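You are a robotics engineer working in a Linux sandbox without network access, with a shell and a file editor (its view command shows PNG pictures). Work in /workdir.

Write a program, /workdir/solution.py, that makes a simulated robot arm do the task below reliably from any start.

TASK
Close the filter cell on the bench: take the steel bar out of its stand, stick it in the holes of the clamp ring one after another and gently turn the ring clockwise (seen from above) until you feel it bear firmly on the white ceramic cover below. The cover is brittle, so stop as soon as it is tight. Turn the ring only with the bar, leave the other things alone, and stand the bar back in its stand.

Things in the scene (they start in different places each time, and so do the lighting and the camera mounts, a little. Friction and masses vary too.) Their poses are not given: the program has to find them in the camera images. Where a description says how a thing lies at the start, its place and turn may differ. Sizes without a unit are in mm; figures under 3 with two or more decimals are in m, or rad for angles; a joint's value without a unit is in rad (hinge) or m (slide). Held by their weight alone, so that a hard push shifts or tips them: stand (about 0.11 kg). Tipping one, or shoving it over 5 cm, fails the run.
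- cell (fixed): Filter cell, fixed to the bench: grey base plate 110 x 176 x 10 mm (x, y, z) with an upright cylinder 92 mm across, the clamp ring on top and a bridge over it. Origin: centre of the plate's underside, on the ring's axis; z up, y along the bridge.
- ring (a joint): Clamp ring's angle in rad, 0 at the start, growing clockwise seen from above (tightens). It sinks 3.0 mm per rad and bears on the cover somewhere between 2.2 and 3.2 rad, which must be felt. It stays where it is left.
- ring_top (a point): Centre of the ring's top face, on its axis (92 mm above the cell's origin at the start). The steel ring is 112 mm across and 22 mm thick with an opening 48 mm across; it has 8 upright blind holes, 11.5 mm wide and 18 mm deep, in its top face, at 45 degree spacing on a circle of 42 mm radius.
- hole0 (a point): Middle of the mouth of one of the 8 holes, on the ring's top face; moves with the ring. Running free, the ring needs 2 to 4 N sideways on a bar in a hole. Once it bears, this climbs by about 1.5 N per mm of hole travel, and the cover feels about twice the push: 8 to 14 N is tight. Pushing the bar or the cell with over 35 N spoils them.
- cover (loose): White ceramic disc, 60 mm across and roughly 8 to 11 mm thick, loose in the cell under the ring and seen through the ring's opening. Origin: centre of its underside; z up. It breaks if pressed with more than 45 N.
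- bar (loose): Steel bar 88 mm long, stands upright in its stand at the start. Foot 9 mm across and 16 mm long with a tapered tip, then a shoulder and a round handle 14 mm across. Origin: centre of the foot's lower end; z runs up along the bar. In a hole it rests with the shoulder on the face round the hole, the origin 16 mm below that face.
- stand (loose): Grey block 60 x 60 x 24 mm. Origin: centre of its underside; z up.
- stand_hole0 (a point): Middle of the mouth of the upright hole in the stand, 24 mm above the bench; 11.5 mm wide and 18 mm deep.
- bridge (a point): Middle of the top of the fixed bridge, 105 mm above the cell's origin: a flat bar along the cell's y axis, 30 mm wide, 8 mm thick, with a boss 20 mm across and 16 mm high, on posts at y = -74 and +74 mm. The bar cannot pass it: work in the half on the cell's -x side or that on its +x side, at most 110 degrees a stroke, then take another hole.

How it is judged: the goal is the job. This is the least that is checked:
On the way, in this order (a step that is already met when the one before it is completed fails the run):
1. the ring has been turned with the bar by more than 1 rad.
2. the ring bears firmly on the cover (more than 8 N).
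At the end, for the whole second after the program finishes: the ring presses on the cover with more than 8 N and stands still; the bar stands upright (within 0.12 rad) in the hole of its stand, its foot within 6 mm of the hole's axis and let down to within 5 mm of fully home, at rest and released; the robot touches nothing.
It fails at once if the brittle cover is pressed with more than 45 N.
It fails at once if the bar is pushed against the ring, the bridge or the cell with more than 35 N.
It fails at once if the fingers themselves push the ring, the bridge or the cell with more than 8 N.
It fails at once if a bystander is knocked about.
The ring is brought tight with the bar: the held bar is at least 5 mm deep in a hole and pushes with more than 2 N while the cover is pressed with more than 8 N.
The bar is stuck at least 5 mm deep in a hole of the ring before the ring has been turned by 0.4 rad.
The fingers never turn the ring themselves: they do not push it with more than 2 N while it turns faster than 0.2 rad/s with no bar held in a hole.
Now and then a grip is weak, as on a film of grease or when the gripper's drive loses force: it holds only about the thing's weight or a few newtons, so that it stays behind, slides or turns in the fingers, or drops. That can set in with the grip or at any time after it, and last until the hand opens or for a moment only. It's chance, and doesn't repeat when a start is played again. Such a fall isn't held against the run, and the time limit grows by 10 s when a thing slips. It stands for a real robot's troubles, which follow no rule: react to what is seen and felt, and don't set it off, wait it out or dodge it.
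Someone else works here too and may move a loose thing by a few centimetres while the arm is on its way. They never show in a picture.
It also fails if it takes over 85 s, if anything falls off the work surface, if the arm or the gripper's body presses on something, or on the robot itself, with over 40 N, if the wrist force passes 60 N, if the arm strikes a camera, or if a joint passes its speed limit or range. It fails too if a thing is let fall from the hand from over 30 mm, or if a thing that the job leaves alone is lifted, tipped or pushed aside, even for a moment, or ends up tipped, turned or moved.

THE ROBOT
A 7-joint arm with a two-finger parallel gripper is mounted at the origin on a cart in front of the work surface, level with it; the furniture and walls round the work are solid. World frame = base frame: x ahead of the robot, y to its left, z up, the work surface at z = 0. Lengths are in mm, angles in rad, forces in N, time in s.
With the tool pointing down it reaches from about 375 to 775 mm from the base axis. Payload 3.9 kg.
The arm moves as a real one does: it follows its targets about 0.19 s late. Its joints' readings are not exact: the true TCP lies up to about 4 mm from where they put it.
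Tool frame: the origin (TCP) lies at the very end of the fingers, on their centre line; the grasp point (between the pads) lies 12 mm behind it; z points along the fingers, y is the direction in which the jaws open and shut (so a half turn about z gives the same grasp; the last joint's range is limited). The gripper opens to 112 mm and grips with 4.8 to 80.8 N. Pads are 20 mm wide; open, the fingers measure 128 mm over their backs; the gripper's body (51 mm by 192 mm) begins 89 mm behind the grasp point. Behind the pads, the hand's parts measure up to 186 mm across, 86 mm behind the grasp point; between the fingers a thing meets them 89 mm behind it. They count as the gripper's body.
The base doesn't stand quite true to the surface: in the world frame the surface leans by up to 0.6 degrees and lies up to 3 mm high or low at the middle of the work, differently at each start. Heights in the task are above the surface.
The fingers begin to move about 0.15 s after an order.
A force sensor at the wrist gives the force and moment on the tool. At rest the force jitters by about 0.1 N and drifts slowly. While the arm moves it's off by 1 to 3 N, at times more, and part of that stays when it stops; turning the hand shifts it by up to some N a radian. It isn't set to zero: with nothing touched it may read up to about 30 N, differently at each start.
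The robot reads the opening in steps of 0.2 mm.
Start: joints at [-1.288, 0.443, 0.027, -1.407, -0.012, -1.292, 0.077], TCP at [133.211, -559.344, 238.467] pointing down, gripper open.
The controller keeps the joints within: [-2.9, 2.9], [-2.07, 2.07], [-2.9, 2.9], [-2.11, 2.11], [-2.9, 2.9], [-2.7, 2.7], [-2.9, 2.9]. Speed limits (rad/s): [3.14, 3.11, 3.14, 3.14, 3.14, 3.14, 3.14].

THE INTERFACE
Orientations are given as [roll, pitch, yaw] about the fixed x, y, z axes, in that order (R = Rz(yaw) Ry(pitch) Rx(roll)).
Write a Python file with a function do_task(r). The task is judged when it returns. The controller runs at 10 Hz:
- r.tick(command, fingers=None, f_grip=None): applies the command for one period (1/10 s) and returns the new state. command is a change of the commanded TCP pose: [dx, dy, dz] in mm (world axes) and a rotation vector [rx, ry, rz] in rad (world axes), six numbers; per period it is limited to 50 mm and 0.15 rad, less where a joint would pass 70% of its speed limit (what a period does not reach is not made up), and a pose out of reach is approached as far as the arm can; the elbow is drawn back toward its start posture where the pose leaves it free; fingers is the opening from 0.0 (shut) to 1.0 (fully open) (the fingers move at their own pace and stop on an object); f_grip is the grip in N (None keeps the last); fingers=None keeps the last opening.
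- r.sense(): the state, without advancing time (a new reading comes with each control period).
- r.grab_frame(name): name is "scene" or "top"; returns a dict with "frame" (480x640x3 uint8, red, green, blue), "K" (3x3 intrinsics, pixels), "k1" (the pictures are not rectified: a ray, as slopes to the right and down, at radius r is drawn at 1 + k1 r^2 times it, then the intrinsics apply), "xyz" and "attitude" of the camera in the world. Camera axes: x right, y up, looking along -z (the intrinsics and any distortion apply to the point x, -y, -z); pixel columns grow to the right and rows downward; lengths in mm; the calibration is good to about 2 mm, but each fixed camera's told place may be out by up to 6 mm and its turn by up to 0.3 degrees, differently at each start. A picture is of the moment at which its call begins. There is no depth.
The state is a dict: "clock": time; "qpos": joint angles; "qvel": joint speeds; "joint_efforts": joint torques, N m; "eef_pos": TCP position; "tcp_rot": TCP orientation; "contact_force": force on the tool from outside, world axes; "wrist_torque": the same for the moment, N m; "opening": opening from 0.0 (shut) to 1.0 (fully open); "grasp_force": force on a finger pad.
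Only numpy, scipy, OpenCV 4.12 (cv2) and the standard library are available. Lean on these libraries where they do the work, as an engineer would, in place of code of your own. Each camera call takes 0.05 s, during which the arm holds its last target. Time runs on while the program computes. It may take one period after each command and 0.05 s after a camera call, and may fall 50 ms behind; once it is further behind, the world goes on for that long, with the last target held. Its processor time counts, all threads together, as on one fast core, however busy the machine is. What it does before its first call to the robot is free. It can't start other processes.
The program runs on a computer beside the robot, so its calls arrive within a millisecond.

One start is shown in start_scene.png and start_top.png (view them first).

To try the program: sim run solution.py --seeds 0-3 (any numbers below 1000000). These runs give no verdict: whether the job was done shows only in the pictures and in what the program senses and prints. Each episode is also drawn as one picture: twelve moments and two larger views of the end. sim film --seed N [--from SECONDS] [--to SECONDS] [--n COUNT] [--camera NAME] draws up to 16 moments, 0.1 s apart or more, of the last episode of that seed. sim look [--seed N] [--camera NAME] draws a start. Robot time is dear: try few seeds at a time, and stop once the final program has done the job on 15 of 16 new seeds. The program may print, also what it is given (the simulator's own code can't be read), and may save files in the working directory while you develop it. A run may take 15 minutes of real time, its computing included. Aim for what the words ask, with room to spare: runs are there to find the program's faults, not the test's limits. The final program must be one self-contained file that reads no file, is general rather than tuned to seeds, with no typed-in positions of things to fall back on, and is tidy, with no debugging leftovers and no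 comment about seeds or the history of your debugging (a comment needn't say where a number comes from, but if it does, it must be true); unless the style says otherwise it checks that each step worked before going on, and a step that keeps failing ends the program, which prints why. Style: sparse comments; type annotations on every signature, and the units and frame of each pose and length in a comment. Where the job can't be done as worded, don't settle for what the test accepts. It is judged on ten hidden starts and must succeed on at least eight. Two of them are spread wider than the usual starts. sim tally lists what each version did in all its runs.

View /workdir/start_scene.png

View /workdir/start_top.png

```bash
cd /workdir; ls -la; sim --help; sim run --help; sim film --help; sim look --help; nproc; python3 -V
```

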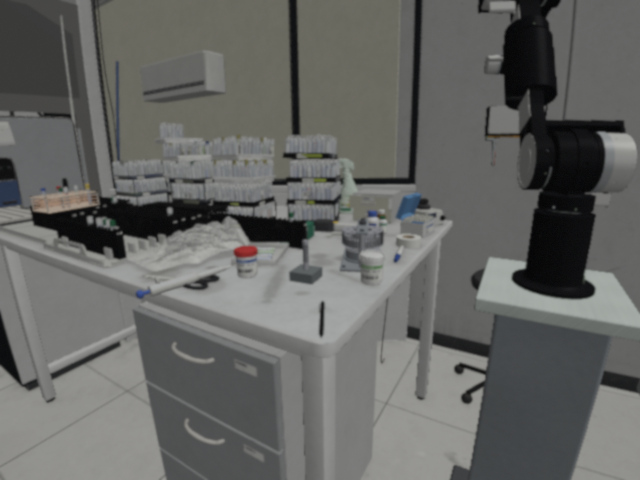

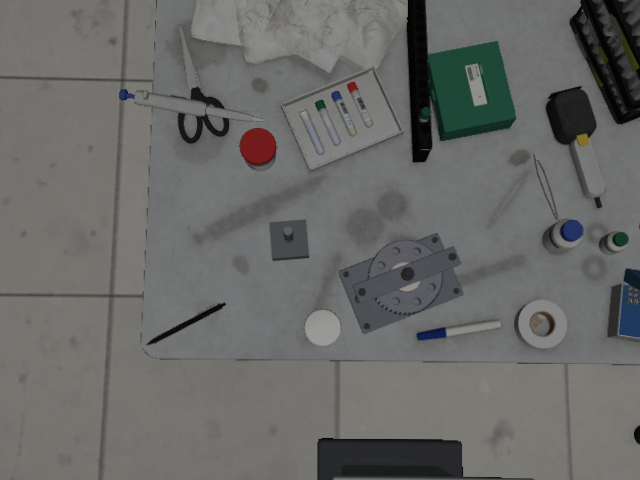

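```text
total 608
drwxr-xr-x  3 agent agent   4096 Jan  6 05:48 .
drwxr-xr-x 23 root  root    4096 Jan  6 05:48 ..
drwxr-xr-x  2 agent agent   4096 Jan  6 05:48 pics
-rw-r--r--  1 agent agent 298568 Jan  1  1970 start_scene.png
-rw-r--r--  1 agent agent 308242 Jan  1  1970 start_top.png
usage: sim [-h] {run,look,film,tally} ...

positional arguments:
  {run,look,film,tally}

options:
  -h, --help            show this help message and exit
usage: sim run [-h] [--seeds SEEDS] [--film] program

positional arguments:
  program

options:
  -h, --help     show this help message and exit
  --seeds SEEDS
  --film
usage: sim film [-h] [--seed SEED] [--from START] [--to STOP] [--n N]
                [--camera CAMERA]

options:
  -h, --help       show this help message and exit
  --seed SEED
  --from START
  --to STOP
  --n N
  --camera CAMERA
usage: sim look [-h] [--seed SEED] [--camera CAMERA]

options:
  -h, --help       show this help message and exit
  --seed SEED
  --camera CAMERA
4
Python 3.13.15
```

```bash
cd /workdir; mkdir -p d; cat > cap.py <<'E'
import numpy as np, pickle, time, os
def do_task(r):
    s=r.sense()
    out={'s':s}
    for n in('top','scene'):
        out[n]=[r.grab_frame(n) for _ in range(3)]
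        f=out[n][0]
        print(n,{k:v for k,v in f.items() if k!='frame'})
    print(s)
    import glob
    pickle.dump(out,open('/workdir/d/cap_%d.pkl'%time.time_ns(),'wb'))
E
time sim run cap.py --seeds 0-3; ls d pics; sim tally
```

```bash
cd /workdir; time sim look --seed 5 --camera top; ls pics
```

```text
seed 0: ran (1.6 s)
  peaks (forces smoothed over 0.04 s; joint_speed as a share of its limit): {'wrist_N': 0.02, 'joint_speed': 0.0}
  printed:
    top {'K': array([[862.83715279,   0.        , 329.8186565 ],
           [  0.        , 862.83715279, 241.71631823],
           [  0.        ,   0.        ,   1.        ]]), 'k1': 0.06917881536694546, 'xyz': array([ 275.01826351,  197.5994343 , 1382.78869029]), 'attitude': array([ 0.18954093,  0.00315882, -1.56821579])}
    scene {'K': array([[343.7725772 ,   0.        , 317.10072564],
           [  0.        , 343.7725772 , 238.24385856],
           [  0.        ,   0.        ,   1.        ]]), 'k1': -0.06432916071555356, 'xyz': array([104.27151787, 888.94014323, 284.58821367]), 'attitude': array([ 1.33340417,  0.02715243, -2.65491653])}
    {'clock': 0.0, 'qpos': array([-1.28811634,  0.44351301,  0.02752075, -1.40801989, -0.01209997,
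           -1.29165037,  0.07703557]), 'qvel': array([-0.00324008, -0.00130503, -0.00241785, -0.00085993,  0.00151722,
            0.00601961,  0.00068974]), 'joint_efforts': array([-8.99236103e-02, -3.26917725e+01, -1.49388882e+00,  1.30192202e+01,
           -7.24474027e-01,  5.65456160e-03,  1.90523522e-02]), 'eef_pos': array([ 133.19054575, -558.97337345,  237.83795712]), 'tcp_rot': array([-3.14152122e+00,  1.43349817e-03, -1.33694178e+00]), 'contact_force': array([  3.54924682,   6.67104997, -11.16440129]), 'wrist_torque': array([ 0.23092087, -0.01555046,  0.06234071]), 'grasp_force': 0.0, 'opening': 1.0000089206066012}
seed 1: ran (1.6 s)
  peaks (forces smoothed over 0.04 s; joint_speed as a share of its limit): {'wrist_N': 0.15, 'joint_speed': 0.0}
  printed:
    top {'K': array([[862.83715279,   0.        , 329.8186565 ],
           [  0.        , 862.83715279, 241.71631823],
           [  0.        ,   0.        ,   1.        ]]), 'k1': 0.06917881536694546, 'xyz': array([ 285.95178919,  195.3588219 , 1377.29568658]), 'attitude': array([ 0.15700579, -0.00429677, -1.5898262 ])}
    scene {'K': array([[343.7725772 ,   0.        , 317.10072564],
           [  0.        , 343.7725772 , 238.24385856],
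           [  0.        ,   0.        ,   1.        ]]), 'k1': -0.06432916071555356, 'xyz': array([122.72776092, 909.05213521, 283.30634799]), 'attitude': array([ 1.3241895 , -0.00292991, -2.61366847])}
    {'clock': 0.0, 'qpos': array([-1.2881054 ,  0.44353318,  0.0274815 , -1.40803594, -0.01209739,
           -1.29158767,  0.07699033]), 'qvel': array([-2.87587915e-03, -2.31143065e-05,  3.32254850e-03,  3.27013697e-03,
            2.22900377e-03,  1.97871588e-03,  1.32682804e-03]), 'joint_efforts': array([ 2.47583295e-01, -4.09327520e+01, -1.35554634e+00,  1.78279959e+01,
           -6.78910878e-01,  3.80911545e-03,  1.87366568e-02]), 'eef_pos': array([ 133.18063885, -558.9871224 ,  237.82203673]), 'tcp_rot': array([-3.14153285e+00,  1.40649624e-03, -1.33692162e+00]), 'contact_force': array([ 0.95182212, -6.46708407, -2.88178901]), 'wrist_torque': array([ 0.01783028, -0.01586806,  0.02569125]), 'grasp_force': 0.0, 'opening': 1.0000089206066012}
seed 2: ran (1.6 s)
  peaks (forces smoothed over 0.04 s; joint_speed as a share of its limit): {'wrist_N': 0.03, 'joint_speed': 0.0}
  printed:
    top {'K': array([[862.83715279,   0.        , 329.8186565 ],
           [  0.        , 862.83715279, 241.71631823],
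           [  0.        ,   0.        ,   1.        ]]), 'k1': 0.06917881536694546, 'xyz': array([ 258.35692402,  177.34034664, 1403.30376701]), 'attitude': array([ 0.18632738,  0.01515112, -1.59977028])}
    scene {'K': array([[343.7725772 ,   0.        , 317.10072564],
           [  0.        , 343.7725772 , 238.24385856],
           [  0.        ,   0.        ,   1.        ]]), 'k1': -0.06432916071555356, 'xyz': array([ 99.05107342, 888.21455539, 290.07141766]), 'attitude': array([ 1.31714552e+00,  1.98146702e-03, -2.62872709e+00])}
    {'clock': 0.0, 'qpos': array([-1.28806017,  0.44353097,  0.02750489, -1.40802258, -0.01211777,
           -1.29157183,  0.07700568]), 'qvel': array([ 0.00201066,  0.0011987 ,  0.00175678, -0.00196468,  0.00137711,
           -0.00021538,  0.00043436]), 'joint_efforts': array([-1.70855970e-01, -4.07564221e+01, -1.54521111e+00,  1.30238254e+01,
           -7.25313098e-01,  9.15173597e-03, -3.35126991e-03]), 'eef_pos': array([ 133.21560717, -558.99331211,  237.82811484]), 'tcp_rot': array([-3.14154006e+00,  1.37415666e-03, -1.33686513e+00]), 'contact_force': array([-0.26671445, -2.37607818, -9.60956346]), 'wrist_torque': array([ 0.03803595, -0.14385785,  0.03324791]), 'grasp_force': 0.0, 'opening': 1.0000089206066012}
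seed 3: ran (1.6 s)
  peaks (forces smoothed over 0.04 s; joint_speed as a share of its limit): {'wrist_N': 0.02, 'joint_speed': 0.0}
  printed:
    top {'K': array([[862.83715279,   0.        , 329.8186565 ],
           [  0.        , 862.83715279, 241.71631823],
           [  0.        ,   0.        ,   1.        ]]), 'k1': 0.06917881536694546, 'xyz': array([ 262.21004183,  182.63262617, 1394.51497689]), 'attitude': array([ 0.182137  ,  0.00790161, -1.5830614 ])}
    scene {'K': array([[343.7725772 ,   0.        , 317.10072564],
           [  0.        , 343.7725772 , 238.24385856],
           [  0.        ,   0.        ,   1.        ]]), 'k1': -0.06432916071555356, 'xyz': array([106.25536932, 901.06094425, 286.46754631]), 'attitude': array([ 1.3390502 , -0.01219861, -2.62026165])}
    {'clock': 0.0, 'qpos': array([-1.28807572,  0.44353398,  0.02748878, -1.40802417, -0.01205949,
           -1.29159823,  0.07701281]), 'qvel': array([ 3.50238289e-04,  1.69947600e-03, -9.15482317e-04, -1.49993773e-03,
            7.13400233e-05, -2.63445561e-03, -1.98912795e-04]), 'joint_efforts': array([-3.33725218e-01, -3.28664758e+01, -1.65219537e+00,  1.29658037e+01,
           -7.42569581e-01,  4.91944919e-03,  2.30601284e-02]), 'eef_pos': array([ 133.21364648, -558.97995402,  237.82394445]), 'tcp_rot': array([-3.14149343e+00,  1.40903830e-03, -1.33691842e+00]), 'contact_force': array([3.18141852, 0.06448995, 0.4480534 ]), 'wrist_torque': array([-0.00505786, -0.04381023,  0.02150561]), 'grasp_force': 0.0, 'opening': 1.0000089206066012}
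4 run
d:
cap_1799214530944173498.pkl
cap_1799214531268892877.pkl
cap_1799214531428689144.pkl
cap_1799214531741305043.pkl

pics:
version 1, cap.py: 4 runs, on seeds 0-3; peak wrist force 0 N, highest fall 0 mm, largest shift of a thing to be left alone 0 mm
The program as it stands hasn't run.

real	0m9.776s
user	0m0.030s
sys	0m0.008s
```

```text
picture: /workdir/pics/look_1.png
look_1.png

real	0m2.843s
user	0m0.024s
sys	0m0.008s
```

```bash
cd /workdir; cat > v.py <<'E'
import pickle,glob,cv2,numpy as np
fs=sorted(glob.glob('d/cap_*.pkl'))
D=[pickle.load(open(f,'rb')) for f in fs]
for n in('top','scene'):
    ims=[d[n][0]['frame'][...,::-1] for d in D[:4]]
    cv2.imwrite(f'd/{n}.png',np.vstack([np.hstack(ims[:2]),np.hstack(ims[2:4])]))
    print(np.std(D[0][n][0]['frame'].astype(float)-D[0][n][1]['frame'])/1.414, D[0][n][0]['xyz'],D[0][n][1]['xyz'])
cv2.imwrite('d/crop.png',cv2.resize(cv2.imread('start_top.png')[190:360,250:480],None,fx=5,fy=5,interpolation=cv2.INTER_CUBIC))
cv2.imwrite('d/crop2.png',cv2.resize(cv2.imread('start_scene.png')[200:320,260:420],None,fx=7,fy=7,interpolation=cv2.INTER_CUBIC))
E
python3 v.py
```

View /workdir/d/top.png

View /workdir/d/scene.png

View /workdir/d/crop.png

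View /workdir/d/crop2.png

```text
0.509998124203189 [ 285.95178919  195.3588219  1377.29568658] [ 285.95178919  195.3588219  1377.29568658]
0.4769143166173905 [122.72776092 909.05213521 283.30634799] [122.72776092 909.05213521 283.30634799]
```

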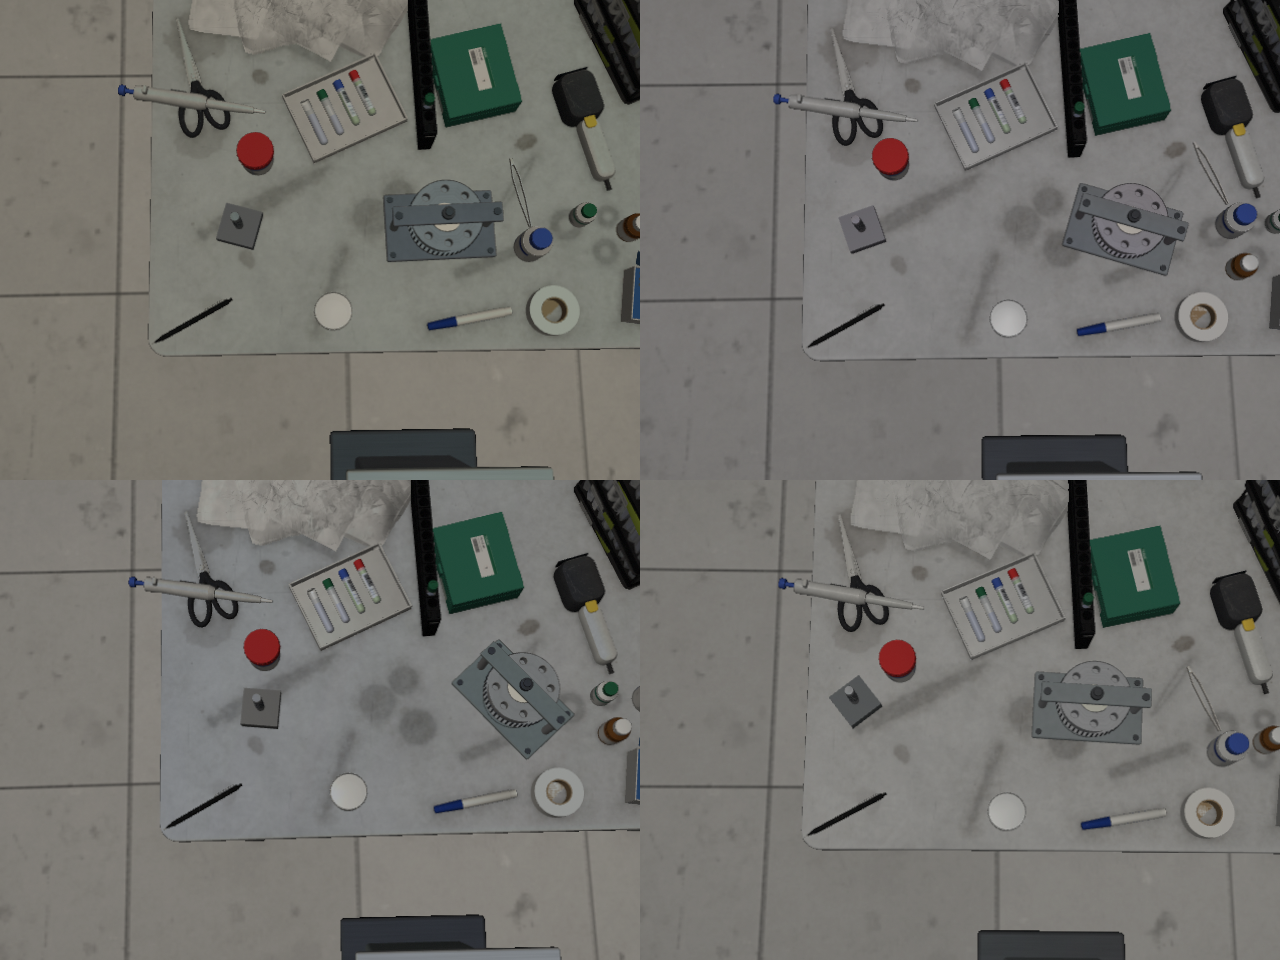

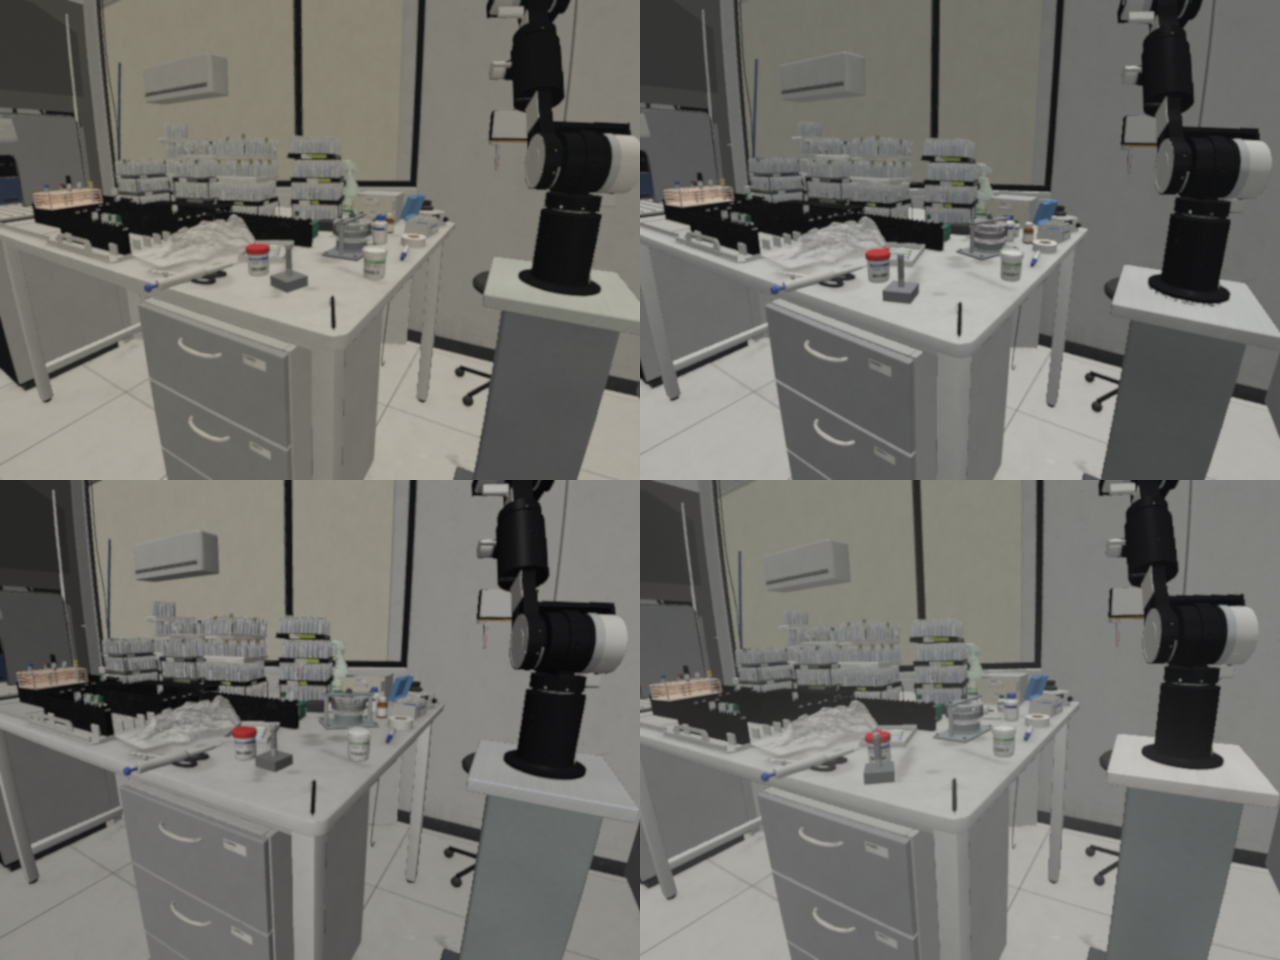

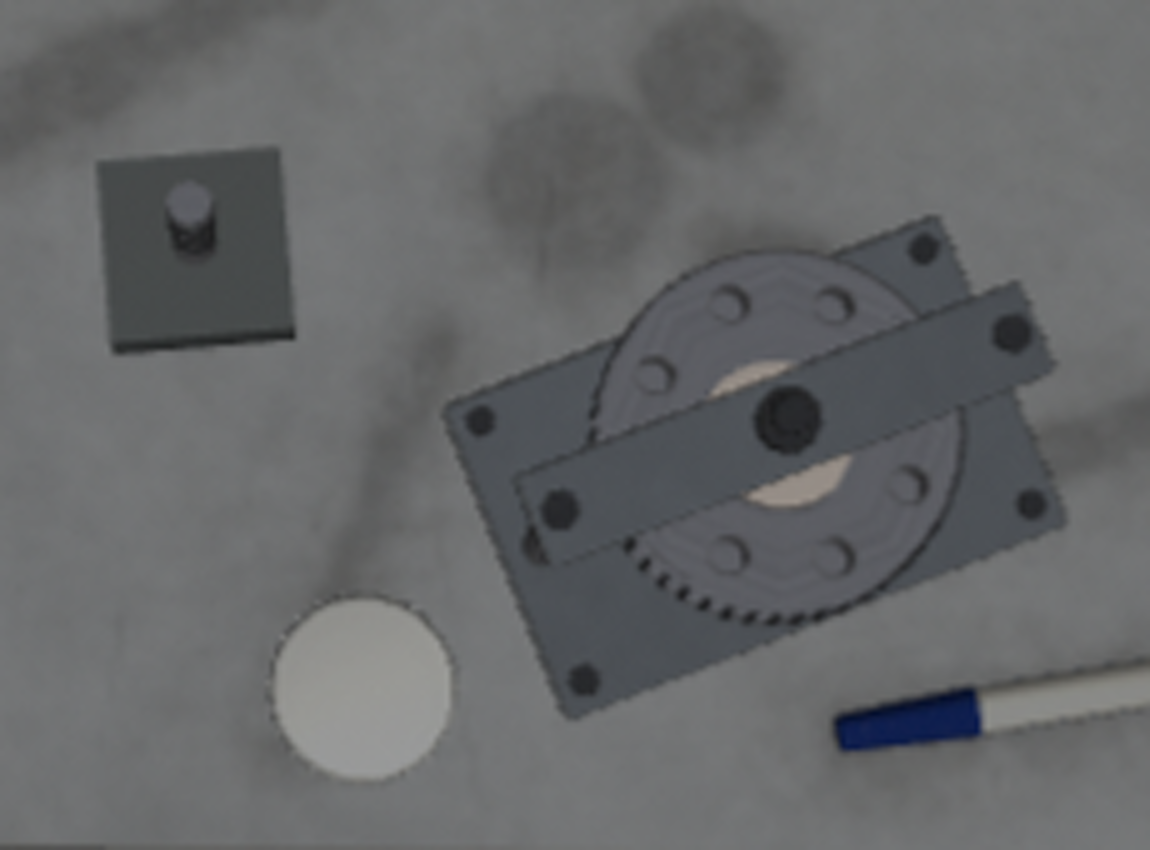

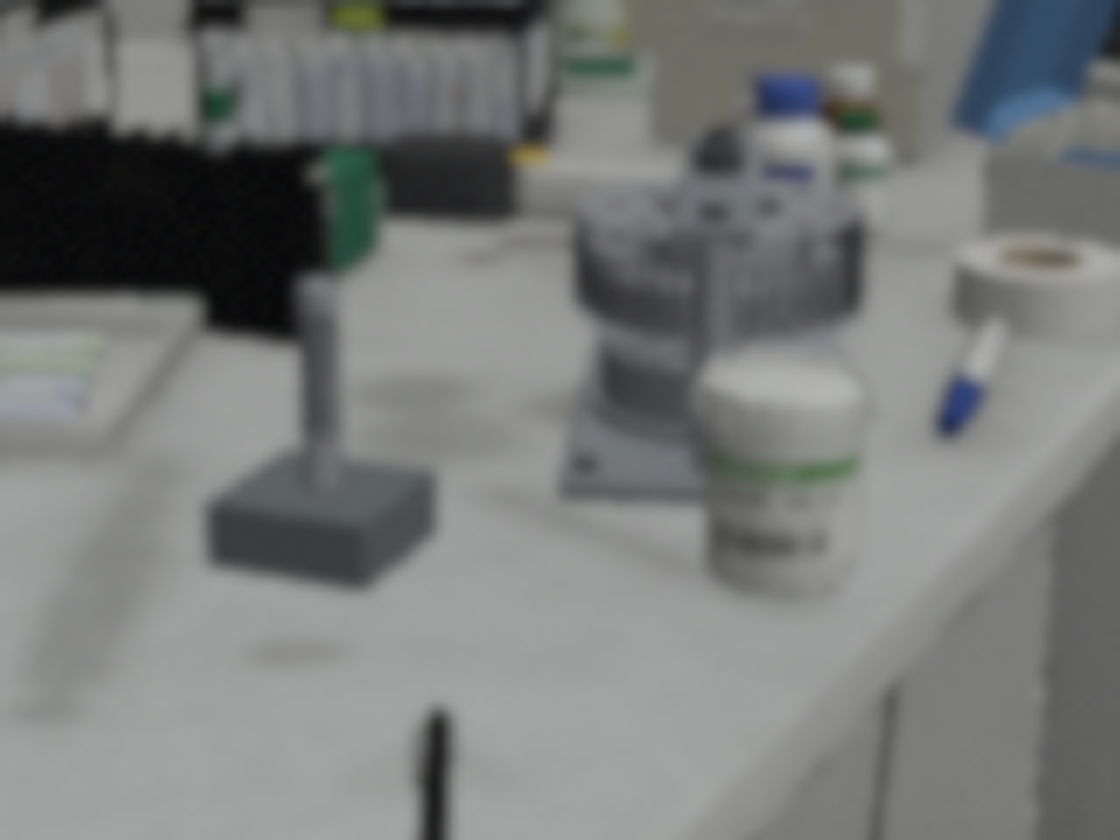

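```bash
cd /workdir; cat > cap.py <<'E'
import pickle, time
def do_task(r):
    out={'s':r.sense()}
    for n in('top','scene'):
        out[n]=[r.grab_frame(n)]
    t=time.time_ns()
    pickle.dump(out,open('/workdir/d/cap_%d.pkl'%t,'wb'))
    print(t)
E
sim run cap.py --seeds 4-27 | grep -v peaks | tr '\n' ' '; cat > v.py <<'E'
import pickle,glob,cv2,numpy as np
fs=sorted(glob.glob('d/cap_*.pkl'))
D=[pickle.load(open(f,'rb')) for f in fs]
ims=[d['top'][0]['frame'][100:380,150:640,::-1] for d in D[4:]]
for k in range(2):
    cv2.imwrite(f'd/top{k}.png',np.vstack([np.hstack(ims[k*12+i*3:k*12+i*3+3]) for i in range(4)]))
E
python3 v.py
```

View /workdir/d/top0.png

View /workdir/d/top1.png

```text
seed 4: ran (1.4 s)   printed:     1799214612047060163 seed 5: ran (1.4 s)   printed:     1799214610828896108 seed 6: ran (1.4 s)   printed:     1799214611940053993 seed 7: ran (1.4 s)   printed:     1799214611601105955 seed 8: ran (1.4 s)   printed:     1799214614841137288 seed 9: ran (1.4 s)   printed:     1799214615777626664 seed 10: ran (1.4 s)   printed:     1799214616028037735 seed 11: ran (1.4 s)   printed:     1799214616572868310 seed 12: ran (1.4 s)   printed:     1799214618779417654 seed 13: ran (1.4 s)   printed:     1799214619994520174 seed 14: ran (1.4 s)   printed:     1799214620454278068 seed 15: ran (1.4 s)   printed:     1799214620579071617 seed 16: ran (1.4 s)   printed:     1799214622707307315 seed 17: ran (1.4 s)   printed:     1799214624155673758 seed 18: ran (1.4 s)   printed:     1799214623879434669 seed 19: ran (1.4 s)   printed:     1799214624477493680 seed 20: ran (1.4 s)   printed:     1799214626359539214 seed 21: ran (1.4 s)   printed:     1799214627711934943 seed 22: ran (1.4 s)   printed:     1799214628157773534 seed 23: ran (1.4 s)   printed:     1799214628109867888 seed 24: ran (1.4 s)   printed:     1799214630003268635 seed 25: ran (1.4 s)   printed:     1799214631386493022 seed 26: ran (1.4 s)   printed:     1799214631863255036 seed 27: ran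 (1.4 s)   printed:     1799214631787276339 24 run
```

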